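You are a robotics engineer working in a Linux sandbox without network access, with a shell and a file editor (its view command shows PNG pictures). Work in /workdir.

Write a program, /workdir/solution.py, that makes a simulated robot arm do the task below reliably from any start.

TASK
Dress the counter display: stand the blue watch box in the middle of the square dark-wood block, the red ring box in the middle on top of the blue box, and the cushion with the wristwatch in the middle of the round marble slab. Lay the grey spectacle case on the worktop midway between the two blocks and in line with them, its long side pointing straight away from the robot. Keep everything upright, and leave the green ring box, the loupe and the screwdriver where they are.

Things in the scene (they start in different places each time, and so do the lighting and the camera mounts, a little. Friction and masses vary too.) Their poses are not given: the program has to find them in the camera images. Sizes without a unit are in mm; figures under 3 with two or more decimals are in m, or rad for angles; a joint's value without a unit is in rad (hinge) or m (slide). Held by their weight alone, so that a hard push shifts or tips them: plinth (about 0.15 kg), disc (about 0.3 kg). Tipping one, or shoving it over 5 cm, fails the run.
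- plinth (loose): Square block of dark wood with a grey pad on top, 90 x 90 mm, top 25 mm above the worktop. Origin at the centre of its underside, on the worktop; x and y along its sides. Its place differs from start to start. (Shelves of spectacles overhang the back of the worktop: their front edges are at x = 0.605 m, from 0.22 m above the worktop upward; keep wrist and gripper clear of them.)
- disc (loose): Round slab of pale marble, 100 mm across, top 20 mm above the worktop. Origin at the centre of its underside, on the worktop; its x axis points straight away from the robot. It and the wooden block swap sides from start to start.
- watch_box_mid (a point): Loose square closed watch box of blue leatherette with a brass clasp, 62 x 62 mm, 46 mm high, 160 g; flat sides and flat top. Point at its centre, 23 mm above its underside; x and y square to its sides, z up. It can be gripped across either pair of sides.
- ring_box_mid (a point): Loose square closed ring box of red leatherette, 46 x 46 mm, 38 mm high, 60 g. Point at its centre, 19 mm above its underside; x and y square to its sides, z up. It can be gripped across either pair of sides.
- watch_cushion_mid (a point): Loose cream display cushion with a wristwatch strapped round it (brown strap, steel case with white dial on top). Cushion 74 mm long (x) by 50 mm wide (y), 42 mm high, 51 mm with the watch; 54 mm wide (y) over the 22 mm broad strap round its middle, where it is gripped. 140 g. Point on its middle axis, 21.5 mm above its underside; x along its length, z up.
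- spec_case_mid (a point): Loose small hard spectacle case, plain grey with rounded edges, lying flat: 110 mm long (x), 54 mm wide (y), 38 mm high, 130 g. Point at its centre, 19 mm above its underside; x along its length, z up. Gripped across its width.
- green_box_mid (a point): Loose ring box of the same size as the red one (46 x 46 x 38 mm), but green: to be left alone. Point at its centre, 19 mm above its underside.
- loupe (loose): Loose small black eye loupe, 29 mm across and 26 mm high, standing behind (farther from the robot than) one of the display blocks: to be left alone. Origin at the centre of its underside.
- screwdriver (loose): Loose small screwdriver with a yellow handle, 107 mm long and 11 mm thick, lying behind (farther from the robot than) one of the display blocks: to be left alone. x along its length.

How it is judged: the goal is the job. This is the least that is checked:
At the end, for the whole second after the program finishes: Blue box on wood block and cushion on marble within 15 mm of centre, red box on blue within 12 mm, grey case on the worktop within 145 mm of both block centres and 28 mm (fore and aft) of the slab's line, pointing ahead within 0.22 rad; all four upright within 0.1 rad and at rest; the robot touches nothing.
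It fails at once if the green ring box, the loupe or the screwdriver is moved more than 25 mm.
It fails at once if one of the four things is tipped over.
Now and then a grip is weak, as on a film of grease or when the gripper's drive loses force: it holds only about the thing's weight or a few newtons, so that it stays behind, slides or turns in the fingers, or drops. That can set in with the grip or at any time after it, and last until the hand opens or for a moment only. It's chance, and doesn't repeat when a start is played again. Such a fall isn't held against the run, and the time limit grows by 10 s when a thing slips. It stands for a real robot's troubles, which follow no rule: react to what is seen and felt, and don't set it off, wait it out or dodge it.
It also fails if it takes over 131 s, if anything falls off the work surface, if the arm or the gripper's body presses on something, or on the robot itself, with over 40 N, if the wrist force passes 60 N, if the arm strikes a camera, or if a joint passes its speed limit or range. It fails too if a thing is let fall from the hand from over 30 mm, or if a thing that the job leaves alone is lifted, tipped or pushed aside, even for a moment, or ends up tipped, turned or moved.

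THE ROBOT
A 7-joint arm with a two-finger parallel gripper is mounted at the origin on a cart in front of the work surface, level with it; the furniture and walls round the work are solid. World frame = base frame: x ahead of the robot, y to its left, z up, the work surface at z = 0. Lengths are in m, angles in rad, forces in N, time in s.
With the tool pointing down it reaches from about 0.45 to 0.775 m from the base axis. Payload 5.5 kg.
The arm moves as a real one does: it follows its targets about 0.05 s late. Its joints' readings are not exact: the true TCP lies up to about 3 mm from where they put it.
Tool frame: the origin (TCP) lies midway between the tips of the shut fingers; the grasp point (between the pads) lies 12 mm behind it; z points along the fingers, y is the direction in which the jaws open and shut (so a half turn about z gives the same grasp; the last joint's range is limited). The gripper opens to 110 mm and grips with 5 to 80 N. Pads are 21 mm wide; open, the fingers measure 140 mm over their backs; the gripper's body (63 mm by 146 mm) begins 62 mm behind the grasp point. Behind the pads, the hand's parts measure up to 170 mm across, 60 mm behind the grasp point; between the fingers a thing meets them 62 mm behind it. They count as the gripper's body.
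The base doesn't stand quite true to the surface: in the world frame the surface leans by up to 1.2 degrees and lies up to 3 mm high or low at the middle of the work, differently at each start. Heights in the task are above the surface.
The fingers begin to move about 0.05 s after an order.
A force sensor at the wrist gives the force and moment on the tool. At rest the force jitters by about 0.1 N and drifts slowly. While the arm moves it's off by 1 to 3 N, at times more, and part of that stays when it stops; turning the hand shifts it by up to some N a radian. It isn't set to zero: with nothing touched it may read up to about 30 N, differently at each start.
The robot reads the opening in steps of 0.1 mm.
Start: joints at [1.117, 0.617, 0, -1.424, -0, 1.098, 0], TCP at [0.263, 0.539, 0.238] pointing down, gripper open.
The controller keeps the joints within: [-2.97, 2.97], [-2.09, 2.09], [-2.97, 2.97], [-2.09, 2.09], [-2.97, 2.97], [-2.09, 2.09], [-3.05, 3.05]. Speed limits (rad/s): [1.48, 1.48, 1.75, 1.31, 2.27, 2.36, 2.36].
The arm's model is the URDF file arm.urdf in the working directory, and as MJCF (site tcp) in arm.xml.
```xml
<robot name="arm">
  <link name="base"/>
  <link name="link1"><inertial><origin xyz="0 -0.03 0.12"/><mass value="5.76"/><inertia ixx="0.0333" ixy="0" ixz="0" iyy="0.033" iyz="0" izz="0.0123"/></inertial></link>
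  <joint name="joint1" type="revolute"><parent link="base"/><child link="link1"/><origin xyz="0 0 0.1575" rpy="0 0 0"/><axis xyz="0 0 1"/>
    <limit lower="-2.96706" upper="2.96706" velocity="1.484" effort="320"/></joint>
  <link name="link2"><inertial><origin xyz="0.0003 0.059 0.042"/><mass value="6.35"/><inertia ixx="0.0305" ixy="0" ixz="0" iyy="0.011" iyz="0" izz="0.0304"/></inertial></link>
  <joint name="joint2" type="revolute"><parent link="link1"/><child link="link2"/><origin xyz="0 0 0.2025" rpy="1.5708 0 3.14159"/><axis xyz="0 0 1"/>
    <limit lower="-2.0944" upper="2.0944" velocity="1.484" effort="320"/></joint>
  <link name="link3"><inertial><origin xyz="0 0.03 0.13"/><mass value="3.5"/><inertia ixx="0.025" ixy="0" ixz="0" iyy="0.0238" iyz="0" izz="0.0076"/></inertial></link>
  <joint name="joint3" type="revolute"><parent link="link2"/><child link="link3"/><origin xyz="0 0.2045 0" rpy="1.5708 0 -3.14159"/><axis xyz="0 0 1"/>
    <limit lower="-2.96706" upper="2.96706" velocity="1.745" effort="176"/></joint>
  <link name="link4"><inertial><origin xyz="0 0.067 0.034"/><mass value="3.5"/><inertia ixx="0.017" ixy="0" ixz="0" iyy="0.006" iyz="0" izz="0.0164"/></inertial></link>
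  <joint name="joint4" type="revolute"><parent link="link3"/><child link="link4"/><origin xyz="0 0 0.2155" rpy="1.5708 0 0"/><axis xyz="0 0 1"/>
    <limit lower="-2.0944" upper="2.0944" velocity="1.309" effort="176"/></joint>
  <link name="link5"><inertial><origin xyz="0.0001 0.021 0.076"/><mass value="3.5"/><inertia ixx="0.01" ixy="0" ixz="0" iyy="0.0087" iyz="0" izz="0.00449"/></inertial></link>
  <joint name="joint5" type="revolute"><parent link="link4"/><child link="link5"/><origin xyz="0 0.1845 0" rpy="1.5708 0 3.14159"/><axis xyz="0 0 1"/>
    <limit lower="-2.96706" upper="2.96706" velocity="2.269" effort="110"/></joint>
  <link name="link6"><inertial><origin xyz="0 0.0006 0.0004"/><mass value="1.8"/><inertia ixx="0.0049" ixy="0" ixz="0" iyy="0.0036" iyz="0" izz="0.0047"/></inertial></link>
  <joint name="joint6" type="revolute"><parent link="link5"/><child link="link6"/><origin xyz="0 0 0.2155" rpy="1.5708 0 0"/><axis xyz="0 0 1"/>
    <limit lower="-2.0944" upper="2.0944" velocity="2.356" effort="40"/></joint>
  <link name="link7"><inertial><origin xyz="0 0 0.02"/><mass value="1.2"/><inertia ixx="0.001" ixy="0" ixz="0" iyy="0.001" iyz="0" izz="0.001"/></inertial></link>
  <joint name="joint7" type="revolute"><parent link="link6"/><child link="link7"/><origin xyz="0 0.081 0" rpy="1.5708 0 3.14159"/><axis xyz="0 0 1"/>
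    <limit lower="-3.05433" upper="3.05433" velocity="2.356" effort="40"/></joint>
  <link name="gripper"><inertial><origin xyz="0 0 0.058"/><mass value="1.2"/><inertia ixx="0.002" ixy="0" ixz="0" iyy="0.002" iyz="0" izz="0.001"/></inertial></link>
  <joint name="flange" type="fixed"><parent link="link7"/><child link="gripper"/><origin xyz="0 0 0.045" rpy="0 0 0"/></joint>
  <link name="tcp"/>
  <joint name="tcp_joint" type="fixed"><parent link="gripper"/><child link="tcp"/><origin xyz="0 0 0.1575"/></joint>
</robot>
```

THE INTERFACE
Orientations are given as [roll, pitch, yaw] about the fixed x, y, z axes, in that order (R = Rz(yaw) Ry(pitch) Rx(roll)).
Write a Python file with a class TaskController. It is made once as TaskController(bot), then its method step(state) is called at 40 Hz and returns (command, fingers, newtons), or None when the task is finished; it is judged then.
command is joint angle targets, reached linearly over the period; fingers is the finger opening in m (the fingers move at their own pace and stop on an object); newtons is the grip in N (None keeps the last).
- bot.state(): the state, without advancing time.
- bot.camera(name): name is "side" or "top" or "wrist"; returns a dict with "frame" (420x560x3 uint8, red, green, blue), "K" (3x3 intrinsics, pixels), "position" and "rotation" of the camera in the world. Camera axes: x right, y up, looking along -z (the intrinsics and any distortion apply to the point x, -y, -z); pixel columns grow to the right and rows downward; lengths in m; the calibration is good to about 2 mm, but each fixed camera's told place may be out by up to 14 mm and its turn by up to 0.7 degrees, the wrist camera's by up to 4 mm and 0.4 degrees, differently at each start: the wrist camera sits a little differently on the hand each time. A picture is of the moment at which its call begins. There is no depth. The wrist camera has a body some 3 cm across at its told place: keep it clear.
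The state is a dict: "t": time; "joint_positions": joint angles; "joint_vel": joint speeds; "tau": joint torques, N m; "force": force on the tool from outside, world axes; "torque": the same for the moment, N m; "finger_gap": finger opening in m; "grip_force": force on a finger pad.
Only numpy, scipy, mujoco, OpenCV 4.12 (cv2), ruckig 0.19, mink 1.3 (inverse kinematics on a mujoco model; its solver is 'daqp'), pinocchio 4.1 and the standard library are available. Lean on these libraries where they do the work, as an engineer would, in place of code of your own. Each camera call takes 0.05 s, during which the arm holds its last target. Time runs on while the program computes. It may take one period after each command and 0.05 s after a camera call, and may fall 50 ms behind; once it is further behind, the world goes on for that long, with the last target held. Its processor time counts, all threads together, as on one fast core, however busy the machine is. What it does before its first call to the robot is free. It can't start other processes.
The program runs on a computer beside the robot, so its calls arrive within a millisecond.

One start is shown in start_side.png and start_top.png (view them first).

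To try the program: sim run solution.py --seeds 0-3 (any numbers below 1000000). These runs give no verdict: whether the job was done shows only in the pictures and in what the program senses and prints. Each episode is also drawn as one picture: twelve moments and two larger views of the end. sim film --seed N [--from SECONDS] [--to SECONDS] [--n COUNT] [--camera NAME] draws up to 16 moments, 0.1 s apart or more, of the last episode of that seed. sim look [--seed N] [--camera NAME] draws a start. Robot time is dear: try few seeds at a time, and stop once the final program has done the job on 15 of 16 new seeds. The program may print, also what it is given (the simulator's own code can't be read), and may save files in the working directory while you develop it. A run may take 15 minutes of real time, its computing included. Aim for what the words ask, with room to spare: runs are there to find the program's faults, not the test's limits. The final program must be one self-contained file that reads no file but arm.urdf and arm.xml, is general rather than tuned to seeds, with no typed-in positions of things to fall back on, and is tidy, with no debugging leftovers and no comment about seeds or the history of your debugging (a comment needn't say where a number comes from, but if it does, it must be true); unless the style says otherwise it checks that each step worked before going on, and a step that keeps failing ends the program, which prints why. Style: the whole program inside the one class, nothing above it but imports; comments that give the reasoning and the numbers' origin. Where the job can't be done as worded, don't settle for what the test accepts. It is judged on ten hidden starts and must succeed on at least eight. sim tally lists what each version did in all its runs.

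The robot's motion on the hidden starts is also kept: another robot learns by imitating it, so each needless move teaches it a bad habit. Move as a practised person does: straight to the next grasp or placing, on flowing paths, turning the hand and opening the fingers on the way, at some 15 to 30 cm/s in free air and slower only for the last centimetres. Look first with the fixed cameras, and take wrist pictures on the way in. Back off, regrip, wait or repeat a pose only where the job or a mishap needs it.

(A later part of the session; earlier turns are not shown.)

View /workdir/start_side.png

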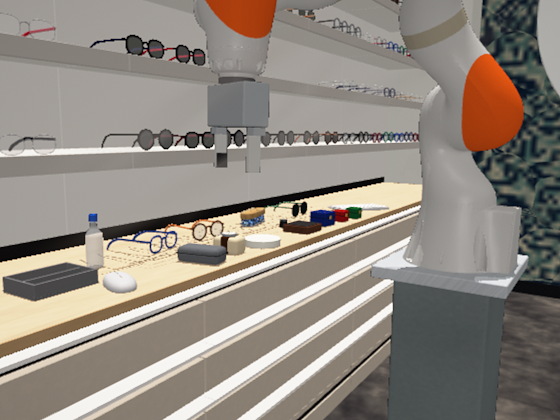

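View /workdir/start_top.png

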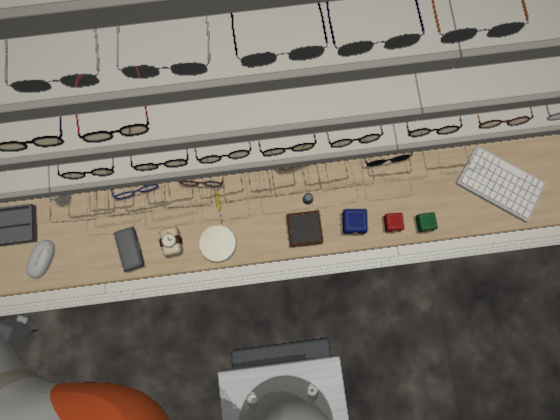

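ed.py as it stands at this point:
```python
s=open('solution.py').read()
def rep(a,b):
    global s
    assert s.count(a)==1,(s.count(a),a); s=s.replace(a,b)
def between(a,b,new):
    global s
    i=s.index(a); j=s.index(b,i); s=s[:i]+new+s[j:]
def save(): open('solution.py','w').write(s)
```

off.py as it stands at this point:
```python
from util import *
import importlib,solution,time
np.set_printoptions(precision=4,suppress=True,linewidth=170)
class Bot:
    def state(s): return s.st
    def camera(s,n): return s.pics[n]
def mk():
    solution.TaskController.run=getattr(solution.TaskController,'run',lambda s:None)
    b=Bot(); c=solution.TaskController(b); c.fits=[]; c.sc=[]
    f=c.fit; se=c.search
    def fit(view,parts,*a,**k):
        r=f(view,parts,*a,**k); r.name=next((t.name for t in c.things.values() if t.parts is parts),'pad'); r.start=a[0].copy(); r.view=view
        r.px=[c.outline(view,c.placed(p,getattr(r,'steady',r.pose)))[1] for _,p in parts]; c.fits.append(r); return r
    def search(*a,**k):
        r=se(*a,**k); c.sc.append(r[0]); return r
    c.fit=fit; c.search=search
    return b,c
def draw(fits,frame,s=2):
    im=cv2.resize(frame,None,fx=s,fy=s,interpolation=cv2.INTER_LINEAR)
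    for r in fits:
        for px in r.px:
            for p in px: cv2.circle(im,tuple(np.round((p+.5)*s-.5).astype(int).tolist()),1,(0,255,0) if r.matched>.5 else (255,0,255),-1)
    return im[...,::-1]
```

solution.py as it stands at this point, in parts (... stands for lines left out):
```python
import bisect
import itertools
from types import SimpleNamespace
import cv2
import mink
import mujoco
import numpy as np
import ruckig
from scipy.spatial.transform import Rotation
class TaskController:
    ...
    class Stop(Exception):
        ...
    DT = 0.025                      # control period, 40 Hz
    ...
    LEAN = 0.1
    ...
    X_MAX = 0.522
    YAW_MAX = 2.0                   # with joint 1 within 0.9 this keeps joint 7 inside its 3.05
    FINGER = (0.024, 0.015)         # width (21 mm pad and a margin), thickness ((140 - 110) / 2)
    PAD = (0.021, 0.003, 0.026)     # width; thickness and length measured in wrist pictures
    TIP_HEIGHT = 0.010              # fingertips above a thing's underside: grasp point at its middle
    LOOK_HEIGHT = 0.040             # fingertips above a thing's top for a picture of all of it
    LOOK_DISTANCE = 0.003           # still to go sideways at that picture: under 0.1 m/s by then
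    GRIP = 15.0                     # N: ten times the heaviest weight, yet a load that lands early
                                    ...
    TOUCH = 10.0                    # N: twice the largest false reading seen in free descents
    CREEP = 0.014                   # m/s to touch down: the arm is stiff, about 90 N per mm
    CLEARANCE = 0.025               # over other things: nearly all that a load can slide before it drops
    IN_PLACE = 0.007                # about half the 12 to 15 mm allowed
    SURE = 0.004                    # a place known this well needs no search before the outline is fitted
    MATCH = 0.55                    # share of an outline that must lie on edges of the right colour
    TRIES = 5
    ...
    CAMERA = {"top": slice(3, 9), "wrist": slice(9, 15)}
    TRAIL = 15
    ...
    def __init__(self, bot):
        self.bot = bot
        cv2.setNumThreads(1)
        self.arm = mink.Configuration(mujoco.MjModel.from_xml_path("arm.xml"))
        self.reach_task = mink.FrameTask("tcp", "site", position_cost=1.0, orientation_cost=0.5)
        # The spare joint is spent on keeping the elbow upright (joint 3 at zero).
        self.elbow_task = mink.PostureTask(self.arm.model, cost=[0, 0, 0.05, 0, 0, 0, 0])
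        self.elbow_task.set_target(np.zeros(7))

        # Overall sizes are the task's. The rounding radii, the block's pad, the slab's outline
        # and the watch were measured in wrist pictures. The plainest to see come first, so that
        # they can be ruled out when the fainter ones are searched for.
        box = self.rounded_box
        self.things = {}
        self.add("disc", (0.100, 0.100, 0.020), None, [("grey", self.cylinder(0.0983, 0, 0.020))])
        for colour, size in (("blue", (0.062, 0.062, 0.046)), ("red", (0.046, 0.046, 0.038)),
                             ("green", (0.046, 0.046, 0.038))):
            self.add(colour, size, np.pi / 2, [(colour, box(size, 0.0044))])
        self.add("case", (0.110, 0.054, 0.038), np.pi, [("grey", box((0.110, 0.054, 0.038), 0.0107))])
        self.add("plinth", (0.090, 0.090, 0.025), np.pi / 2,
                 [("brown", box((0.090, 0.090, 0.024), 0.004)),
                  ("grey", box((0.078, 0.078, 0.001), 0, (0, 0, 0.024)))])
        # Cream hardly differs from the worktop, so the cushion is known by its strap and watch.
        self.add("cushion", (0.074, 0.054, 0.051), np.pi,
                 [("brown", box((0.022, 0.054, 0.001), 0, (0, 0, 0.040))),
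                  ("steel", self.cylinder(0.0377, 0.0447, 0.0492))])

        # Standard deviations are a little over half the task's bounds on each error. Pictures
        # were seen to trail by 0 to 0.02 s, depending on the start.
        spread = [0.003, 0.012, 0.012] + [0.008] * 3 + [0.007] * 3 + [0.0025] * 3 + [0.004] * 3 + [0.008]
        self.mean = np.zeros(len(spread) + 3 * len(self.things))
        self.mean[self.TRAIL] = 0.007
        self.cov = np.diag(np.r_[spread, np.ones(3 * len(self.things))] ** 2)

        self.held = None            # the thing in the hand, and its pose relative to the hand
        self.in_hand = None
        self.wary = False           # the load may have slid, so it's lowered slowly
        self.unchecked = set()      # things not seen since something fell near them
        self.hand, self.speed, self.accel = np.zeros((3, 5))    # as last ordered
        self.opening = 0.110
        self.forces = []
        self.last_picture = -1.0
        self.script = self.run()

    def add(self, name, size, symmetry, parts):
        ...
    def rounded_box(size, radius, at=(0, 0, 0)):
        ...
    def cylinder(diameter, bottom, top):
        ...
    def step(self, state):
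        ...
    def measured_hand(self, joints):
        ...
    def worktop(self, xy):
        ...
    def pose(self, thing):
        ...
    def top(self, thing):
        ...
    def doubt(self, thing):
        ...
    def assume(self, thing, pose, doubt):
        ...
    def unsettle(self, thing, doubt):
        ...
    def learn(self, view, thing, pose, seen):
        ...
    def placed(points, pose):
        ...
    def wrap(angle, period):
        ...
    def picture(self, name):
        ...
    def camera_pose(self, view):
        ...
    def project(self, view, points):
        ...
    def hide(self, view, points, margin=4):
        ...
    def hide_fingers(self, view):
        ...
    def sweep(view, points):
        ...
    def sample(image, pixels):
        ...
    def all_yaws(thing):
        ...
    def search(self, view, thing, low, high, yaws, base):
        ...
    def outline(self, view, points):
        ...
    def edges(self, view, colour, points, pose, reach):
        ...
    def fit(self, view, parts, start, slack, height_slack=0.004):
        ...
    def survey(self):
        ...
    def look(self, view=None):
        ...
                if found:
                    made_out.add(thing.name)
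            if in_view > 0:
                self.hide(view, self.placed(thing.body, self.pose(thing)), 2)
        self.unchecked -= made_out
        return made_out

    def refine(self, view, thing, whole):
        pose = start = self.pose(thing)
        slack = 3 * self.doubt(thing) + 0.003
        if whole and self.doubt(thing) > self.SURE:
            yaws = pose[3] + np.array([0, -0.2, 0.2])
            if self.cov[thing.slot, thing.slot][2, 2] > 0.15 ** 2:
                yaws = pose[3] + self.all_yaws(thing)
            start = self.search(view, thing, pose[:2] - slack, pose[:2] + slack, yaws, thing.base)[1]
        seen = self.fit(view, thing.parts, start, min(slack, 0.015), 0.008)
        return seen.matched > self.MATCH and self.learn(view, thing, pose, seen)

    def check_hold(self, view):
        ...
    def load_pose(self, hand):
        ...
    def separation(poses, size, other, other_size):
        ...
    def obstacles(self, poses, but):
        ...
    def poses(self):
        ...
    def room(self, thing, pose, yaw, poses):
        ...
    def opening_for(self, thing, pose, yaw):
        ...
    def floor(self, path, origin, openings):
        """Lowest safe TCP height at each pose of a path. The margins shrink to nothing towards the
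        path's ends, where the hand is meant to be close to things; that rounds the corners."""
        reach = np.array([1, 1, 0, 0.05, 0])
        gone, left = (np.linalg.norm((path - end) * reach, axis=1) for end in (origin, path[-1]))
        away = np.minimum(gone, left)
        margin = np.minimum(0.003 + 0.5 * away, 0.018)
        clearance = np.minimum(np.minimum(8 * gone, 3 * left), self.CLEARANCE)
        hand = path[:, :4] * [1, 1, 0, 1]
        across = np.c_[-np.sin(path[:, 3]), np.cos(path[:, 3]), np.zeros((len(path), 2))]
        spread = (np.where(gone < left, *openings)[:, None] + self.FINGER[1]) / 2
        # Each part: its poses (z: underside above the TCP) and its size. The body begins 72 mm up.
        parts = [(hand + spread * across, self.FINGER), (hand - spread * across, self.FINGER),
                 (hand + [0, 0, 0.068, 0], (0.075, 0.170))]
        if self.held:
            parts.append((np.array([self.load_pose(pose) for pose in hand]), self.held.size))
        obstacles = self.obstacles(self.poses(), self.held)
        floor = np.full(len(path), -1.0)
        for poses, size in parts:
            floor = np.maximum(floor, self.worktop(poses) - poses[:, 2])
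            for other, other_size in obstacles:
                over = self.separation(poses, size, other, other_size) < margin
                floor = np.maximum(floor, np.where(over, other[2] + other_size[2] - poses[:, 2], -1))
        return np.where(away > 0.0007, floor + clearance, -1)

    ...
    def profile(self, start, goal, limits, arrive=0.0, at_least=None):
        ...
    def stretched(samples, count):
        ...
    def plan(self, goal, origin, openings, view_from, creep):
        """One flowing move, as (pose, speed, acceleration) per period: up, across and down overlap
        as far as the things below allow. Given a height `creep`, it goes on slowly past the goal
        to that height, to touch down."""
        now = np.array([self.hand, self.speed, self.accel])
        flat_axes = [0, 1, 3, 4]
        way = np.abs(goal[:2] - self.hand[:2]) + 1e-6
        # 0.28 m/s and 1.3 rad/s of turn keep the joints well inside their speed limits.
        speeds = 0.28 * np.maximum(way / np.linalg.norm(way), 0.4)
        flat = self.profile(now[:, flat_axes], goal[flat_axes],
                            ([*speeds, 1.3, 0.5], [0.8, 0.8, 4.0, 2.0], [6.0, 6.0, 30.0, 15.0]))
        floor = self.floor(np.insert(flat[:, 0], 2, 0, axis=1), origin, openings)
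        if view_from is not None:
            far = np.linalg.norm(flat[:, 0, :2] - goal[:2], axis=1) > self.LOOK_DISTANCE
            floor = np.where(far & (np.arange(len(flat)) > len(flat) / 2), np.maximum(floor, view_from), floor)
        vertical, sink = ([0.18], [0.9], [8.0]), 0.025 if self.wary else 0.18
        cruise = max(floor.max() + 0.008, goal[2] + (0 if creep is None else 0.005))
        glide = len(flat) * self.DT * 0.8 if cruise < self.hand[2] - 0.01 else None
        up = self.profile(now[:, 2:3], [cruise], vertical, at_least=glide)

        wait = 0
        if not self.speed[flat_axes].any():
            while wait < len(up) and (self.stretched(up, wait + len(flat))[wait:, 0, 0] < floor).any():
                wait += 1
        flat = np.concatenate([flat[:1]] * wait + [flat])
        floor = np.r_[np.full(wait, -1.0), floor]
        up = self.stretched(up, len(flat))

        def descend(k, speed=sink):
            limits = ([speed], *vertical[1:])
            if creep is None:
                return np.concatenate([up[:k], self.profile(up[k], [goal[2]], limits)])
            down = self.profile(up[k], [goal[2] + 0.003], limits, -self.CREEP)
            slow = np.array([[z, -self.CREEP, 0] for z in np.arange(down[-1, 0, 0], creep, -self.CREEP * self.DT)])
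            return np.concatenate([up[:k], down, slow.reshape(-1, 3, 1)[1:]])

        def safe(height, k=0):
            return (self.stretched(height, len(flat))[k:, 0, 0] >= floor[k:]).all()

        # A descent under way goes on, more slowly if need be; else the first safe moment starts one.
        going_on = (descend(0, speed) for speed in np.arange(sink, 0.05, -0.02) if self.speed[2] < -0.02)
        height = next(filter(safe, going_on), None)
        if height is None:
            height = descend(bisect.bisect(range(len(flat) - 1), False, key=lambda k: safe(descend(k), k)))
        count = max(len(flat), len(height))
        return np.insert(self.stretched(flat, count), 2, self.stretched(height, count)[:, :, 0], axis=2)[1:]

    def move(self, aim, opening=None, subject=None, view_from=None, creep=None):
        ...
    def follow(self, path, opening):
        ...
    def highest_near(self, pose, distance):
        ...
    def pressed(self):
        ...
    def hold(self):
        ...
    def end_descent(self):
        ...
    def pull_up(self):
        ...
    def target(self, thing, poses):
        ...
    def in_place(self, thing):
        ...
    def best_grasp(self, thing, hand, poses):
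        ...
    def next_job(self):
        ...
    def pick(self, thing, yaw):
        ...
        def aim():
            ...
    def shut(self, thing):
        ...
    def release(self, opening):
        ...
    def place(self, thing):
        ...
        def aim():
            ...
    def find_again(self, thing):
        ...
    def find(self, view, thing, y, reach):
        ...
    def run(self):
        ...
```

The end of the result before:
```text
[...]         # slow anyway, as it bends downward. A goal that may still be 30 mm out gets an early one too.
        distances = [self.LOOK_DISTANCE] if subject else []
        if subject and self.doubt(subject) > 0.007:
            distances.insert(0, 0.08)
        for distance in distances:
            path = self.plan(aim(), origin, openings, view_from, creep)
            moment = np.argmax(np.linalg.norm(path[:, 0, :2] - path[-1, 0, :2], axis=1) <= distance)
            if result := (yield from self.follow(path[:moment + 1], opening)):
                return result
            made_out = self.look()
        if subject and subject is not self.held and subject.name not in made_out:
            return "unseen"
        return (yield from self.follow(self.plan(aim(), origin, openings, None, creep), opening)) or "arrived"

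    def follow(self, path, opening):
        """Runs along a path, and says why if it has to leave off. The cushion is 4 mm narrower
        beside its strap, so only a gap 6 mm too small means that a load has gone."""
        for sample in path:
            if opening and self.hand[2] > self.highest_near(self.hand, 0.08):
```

```bash
cd /workdir; python - <<'E'
from ed import *
rep('''each error. Pictures
        # were seen to trail by 0 to 0.02 s, depending on the start.''','''each error. The trail,
        # measured in wrist pictures, is 0 to about 0.01 s.''')
rep("self.mean[self.TRAIL] = 0.007","self.mean[self.TRAIL] = 0.005")
rep("    def refine(self, view, thing, whole):\n",'''    def refine(self, view, thing, whole):
        """Fits one thing where it's believed to be, searching round there first if that's unsure."""
''')
rep('''Given a height `creep`, it goes on slowly past the goal
        to that height, to touch down."""''','''It keeps above `view_from` until it's nearly over the goal.
        Given a height `creep`, it goes on slowly past the goal to that height, to touch down."""''')
rep("        # Each part: its poses (z: underside above the TCP) and its size. The body begins 72 mm up.\n","        # Each part: its poses (z: underside above the TCP) and its size. The body begins 72 mm up,\n        # less 4 mm for the lean.\n")
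save()
E
sim run solution.py --seeds 100-107 | grep -v drawn
```

```text
seed 100: ran (20.87 s, 0.05 s of it while the program computed)
  peaks (forces smoothed over 0.04 s; joint_speed as a share of its limit): {'wrist_N': 22.62, 'joint_speed': 0.43}
  printed:
    The display is dressed
seed 101: ran (20.08 s, 0.06 s of it while the program computed)
  peaks (forces smoothed over 0.04 s; joint_speed as a share of its limit): {'wrist_N': 19.46, 'joint_speed': 0.42}
  printed:
    The display is dressed
seed 102: ran (23.1 s, 0.05 s of it while the program computed)
  peaks (forces smoothed over 0.04 s; joint_speed as a share of its limit): {'wrist_N': 20.73, 'joint_speed': 0.47}
  printed:
    The display is dressed
seed 103: ran (21.15 s, 0.05 s of it while the program computed)
  peaks (forces smoothed over 0.04 s; joint_speed as a share of its limit): {'wrist_N': 25.08, 'joint_speed': 0.76}
  printed:
    The display is dressed
seed 104: ran (23.85 s)
  peaks (forces smoothed over 0.04 s; joint_speed as a share of its limit): {'wrist_N': 24.46, 'joint_speed': 0.76}
  printed:
    The display is dressed
seed 105: ran (21.4 s)
  peaks (forces smoothed over 0.04 s; joint_speed as a share of its limit): {'wrist_N': 23.3, 'joint_speed': 0.42}
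  printed:
    The blue has slid 7 mm in the fingers
    The display is dressed
seed 106: ran (21.78 s, 0.06 s of it while the program computed)
  peaks (forces smoothed over 0.04 s; joint_speed as a share of its limit): {'wrist_N': 22.02, 'joint_speed': 0.57}
  printed:
    The display is dressed
seed 107: ran (23.66 s, 0.06 s of it while the program computed)
  peaks (forces smoothed over 0.04 s; joint_speed as a share of its limit): {'wrist_N': 22.56, 'joint_speed': 0.49}
  printed:
    The display is dressed
8 run
```

```bash
cd /workdir; sim run solution.py --seeds 108-115 | grep -v drawn; python - <<'E'
import cv2,glob,os,numpy as np
for k in range(2):
  T=[]
  for s in range(100+8*k,108+8*k):
    f=sorted(glob.glob('pics/film_*_%d.png'%s),key=os.path.getmtime)[-1]; im=cv2.imread(f)[675:]
    t=np.hstack([im[20:420,40:560],cv2.resize(im[140:320,680:1150],(470,180)).repeat(1,0) if 0 else np.pad(im[110:330,660:1140],((90,90),(0,0),(0,0)))]); cv2.putText(t,str(s),(530,40),0,1,(0,255,255),2); T.append(t)
  cv2.imwrite('r%d.png'%k,np.hstack([np.vstack(T[:4]),np.vstack(T[4:])]))
E
```

View /workdir/r0.png

View /workdir/r1.png

```text
seed 108: ran (22.91 s, 0.06 s of it while the program computed)
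  peaks (forces smoothed over 0.04 s; joint_speed as a share of its limit): {'wrist_N': 21.35, 'joint_speed': 0.76}
  printed:
    The display is dressed
seed 109: ran (21.52 s)
  peaks (forces smoothed over 0.04 s; joint_speed as a share of its limit): {'wrist_N': 18.78, 'joint_speed': 0.49}
  printed:
    The display is dressed
seed 110: ran (21.57 s, 0.05 s of it while the program computed)
  peaks (forces smoothed over 0.04 s; joint_speed as a share of its limit): {'wrist_N': 21.84, 'joint_speed': 0.43}
  printed:
    The display is dressed
seed 111: ran (23.43 s, 0.06 s of it while the program computed)
  peaks (forces smoothed over 0.04 s; joint_speed as a share of its limit): {'wrist_N': 23.41, 'joint_speed': 0.5}
  printed:
    The display is dressed
seed 112: ran (23.77 s)
  peaks (forces smoothed over 0.04 s; joint_speed as a share of its limit): {'wrist_N': 22.9, 'joint_speed': 0.76}
  printed:
    The display is dressed
seed 113: ran (23.5 s)
  peaks (forces smoothed over 0.04 s; joint_speed as a share of its limit): {'wrist_N': 21.12, 'joint_speed': 0.5}
  printed:
    The display is dressed
seed 114: ran (21.35 s, 0.05 s of it while the program computed)
  peaks (forces smoothed over 0.04 s; joint_speed as a share of its limit): {'wrist_N': 22.41, 'joint_speed': 0.47}
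  printed:
    The display is dressed
seed 115: ran (22.21 s, 0.06 s of it while the program computed)
  peaks (forces smoothed over 0.04 s; joint_speed as a share of its limit): {'wrist_N': 22.64, 'joint_speed': 0.51}
  printed:
    The display is dressed
8 run
```

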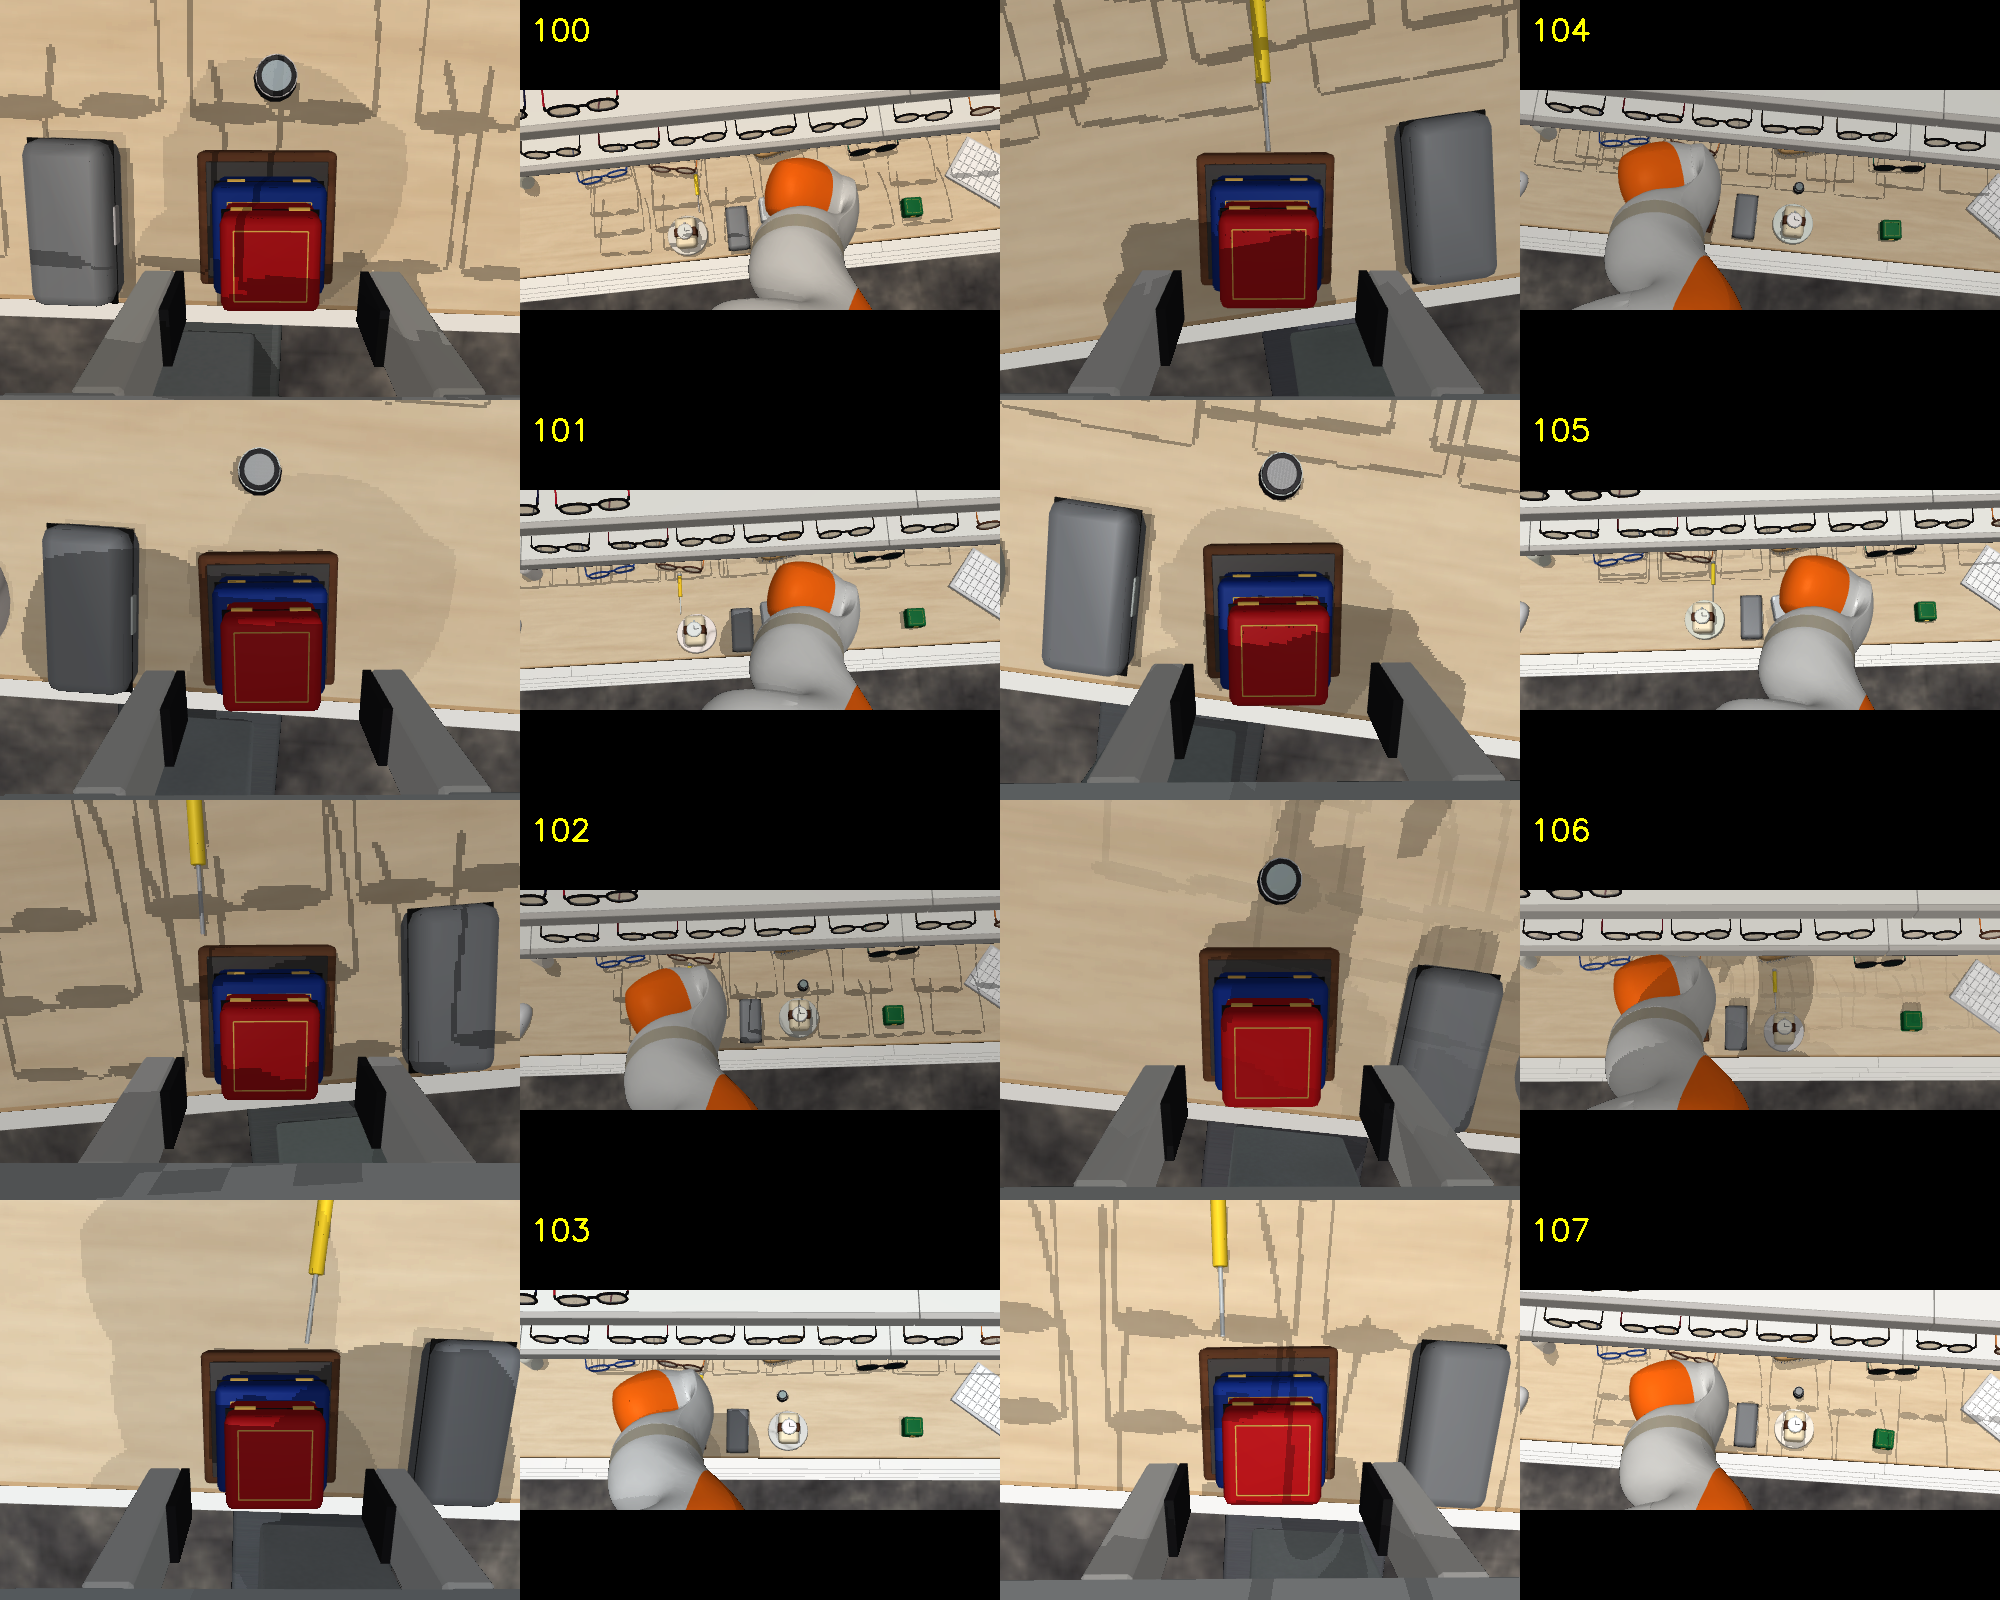

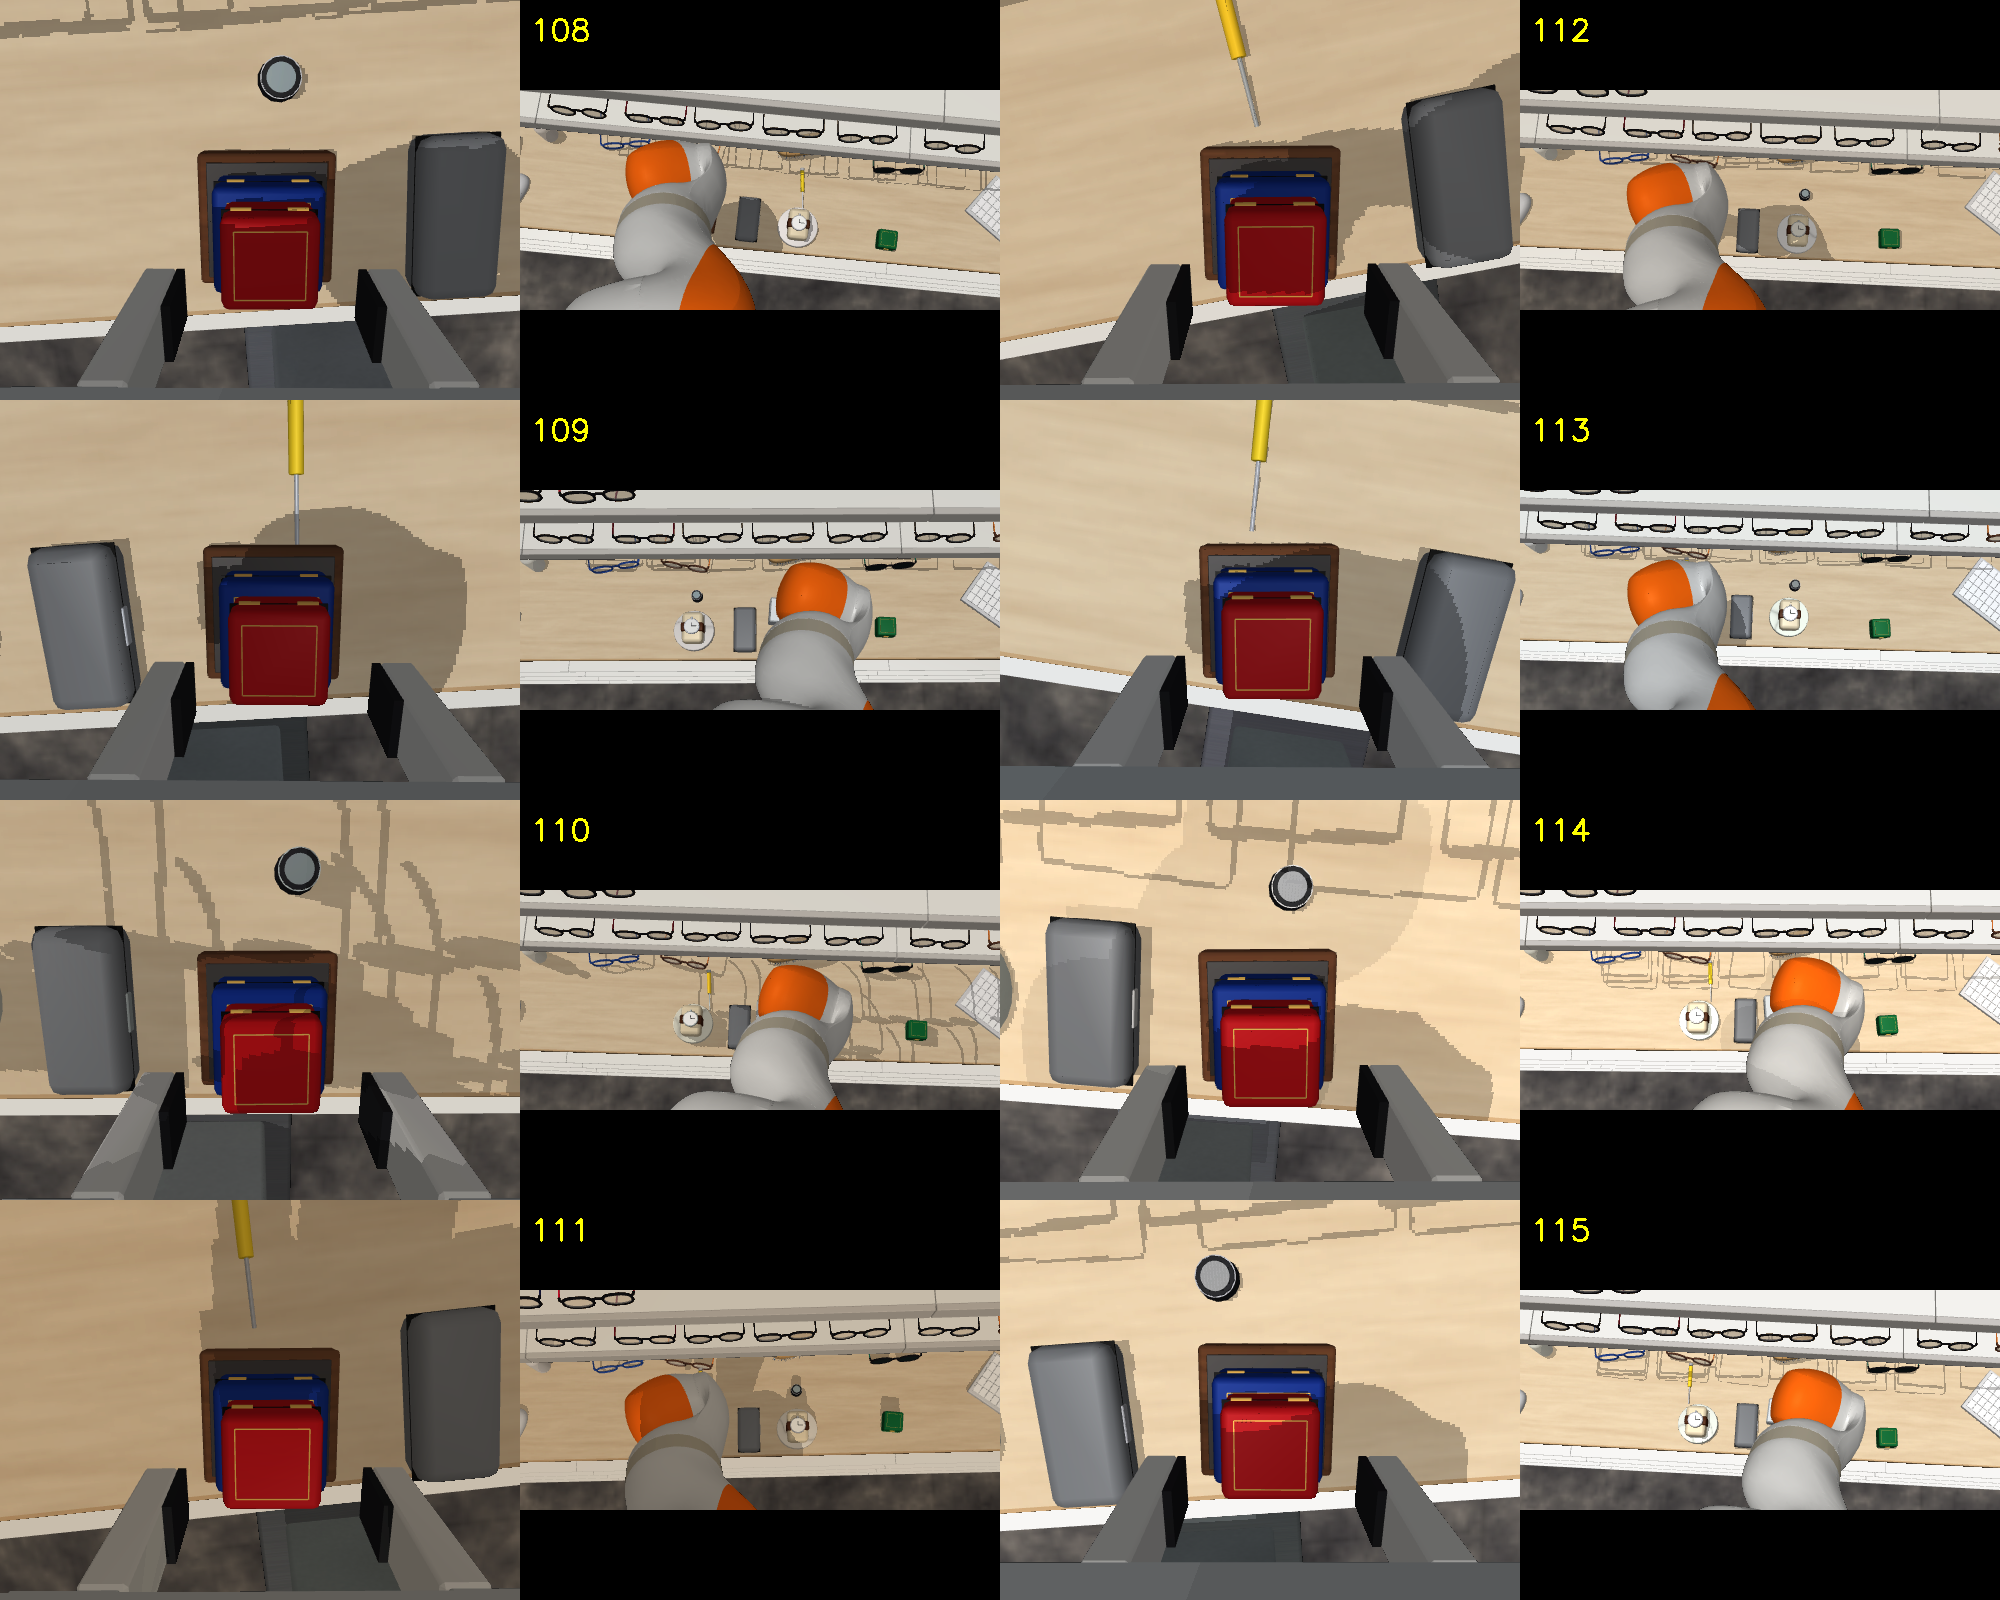

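```bash
cd /workdir; cat > t12.py <<'E'
from off import *
o=[]
for f in sorted(glob.glob('d/r_*'))[5:]:
    D=pickle.load(open(f,'rb'))
    if len(D['ev'])<8: continue
    b,c=mk(); P=[]
    for p in(D['pics'][0],D['pics'][-2]):
        b.st=p['st']; b.pics={'top':p}; v=c.picture('top'); g=c.things['green']
        s,q=c.search(v,g,(.42,-.52),(.55,.52),[0.],0.); P.append(c.fit(v,g.parts,q,.008,.0001))
    if min(x.matched for x in P)>.7: o.append(np.linalg.norm((P[0].steady-P[1].steady)[:2])*1e3)
print(len(o),np.round(np.sort(o)[-5:],2))
E
python t12.py; sim tally | tail -30; mkdir -p dev_files; mv d dev.py inj.py probe*.py t*.py off.py util.py ed.py show.py mk*.py r?.png dev_files/; rm -rf __pycache__; ls; grep -n -i "seed\|debug" solution.py
```

```text
29 [0.04 0.04 0.04 0.08 0.15]
versions 1-1: 16 runs
version 2, probe2.py: 1 runs, on seeds 0; peak wrist force 17 N, highest fall 0 mm, largest shift of a thing to be left alone 0 mm
version 3, dev.py: 1 runs, on seeds 0; peak wrist force 33 N, highest fall 6 mm, largest shift of a thing to be left alone 0 mm
version 4, dev.py: 4 runs, on seeds 0-3; peak wrist force 22 N, highest fall 0 mm, largest shift of a thing to be left alone 0 mm
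version 5, dev.py: 8 runs, on seeds 4-11; peak wrist force 23 N, highest fall 0 mm, largest shift of a thing to be left alone 0 mm
version 6, dev.py: 4 runs, on seeds 11-14; peak wrist force 21 N, highest fall 0 mm, largest shift of a thing to be left alone 0 mm
version 7, dev.py: 4 runs, on seeds 11,14-16; peak wrist force 24 N, highest fall 0 mm, largest shift of a thing to be left alone 0 mm
version 8, inj.py: 4 runs, on seeds 20-23; peak wrist force 24 N, highest fall 51 mm, largest shift of a thing to be left alone 0 mm
version 9, probe.py: 40 runs, on seeds 17-56; peak wrist force 0 N, highest fall 0 mm, largest shift of a thing to be left alone 0 mm
version 10, inj.py: 6 runs, on seeds 20,24-28; peak wrist force 82 N, highest fall 62 mm, largest shift of a thing to be left alone 0 mm
version 11, inj.py: 6 runs, on seeds 20,25-26,29-31; peak wrist force 66 N, highest fall 45 mm, largest shift of a thing to be left alone 0 mm
version 12, inj.py: 4 runs, on seeds 20,29,31-32; peak wrist force 24 N, highest fall 73 mm, largest shift of a thing to be left alone 0 mm
version 13, solution.py as it stands: 16 runs, on seeds 100-115; peak wrist force 25 N, highest fall 0 mm, largest shift of a thing to be left alone 0 mm
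arm.urdf
arm.xml
dev_files
pics
solution.py
start_side.png
start_top.png
```

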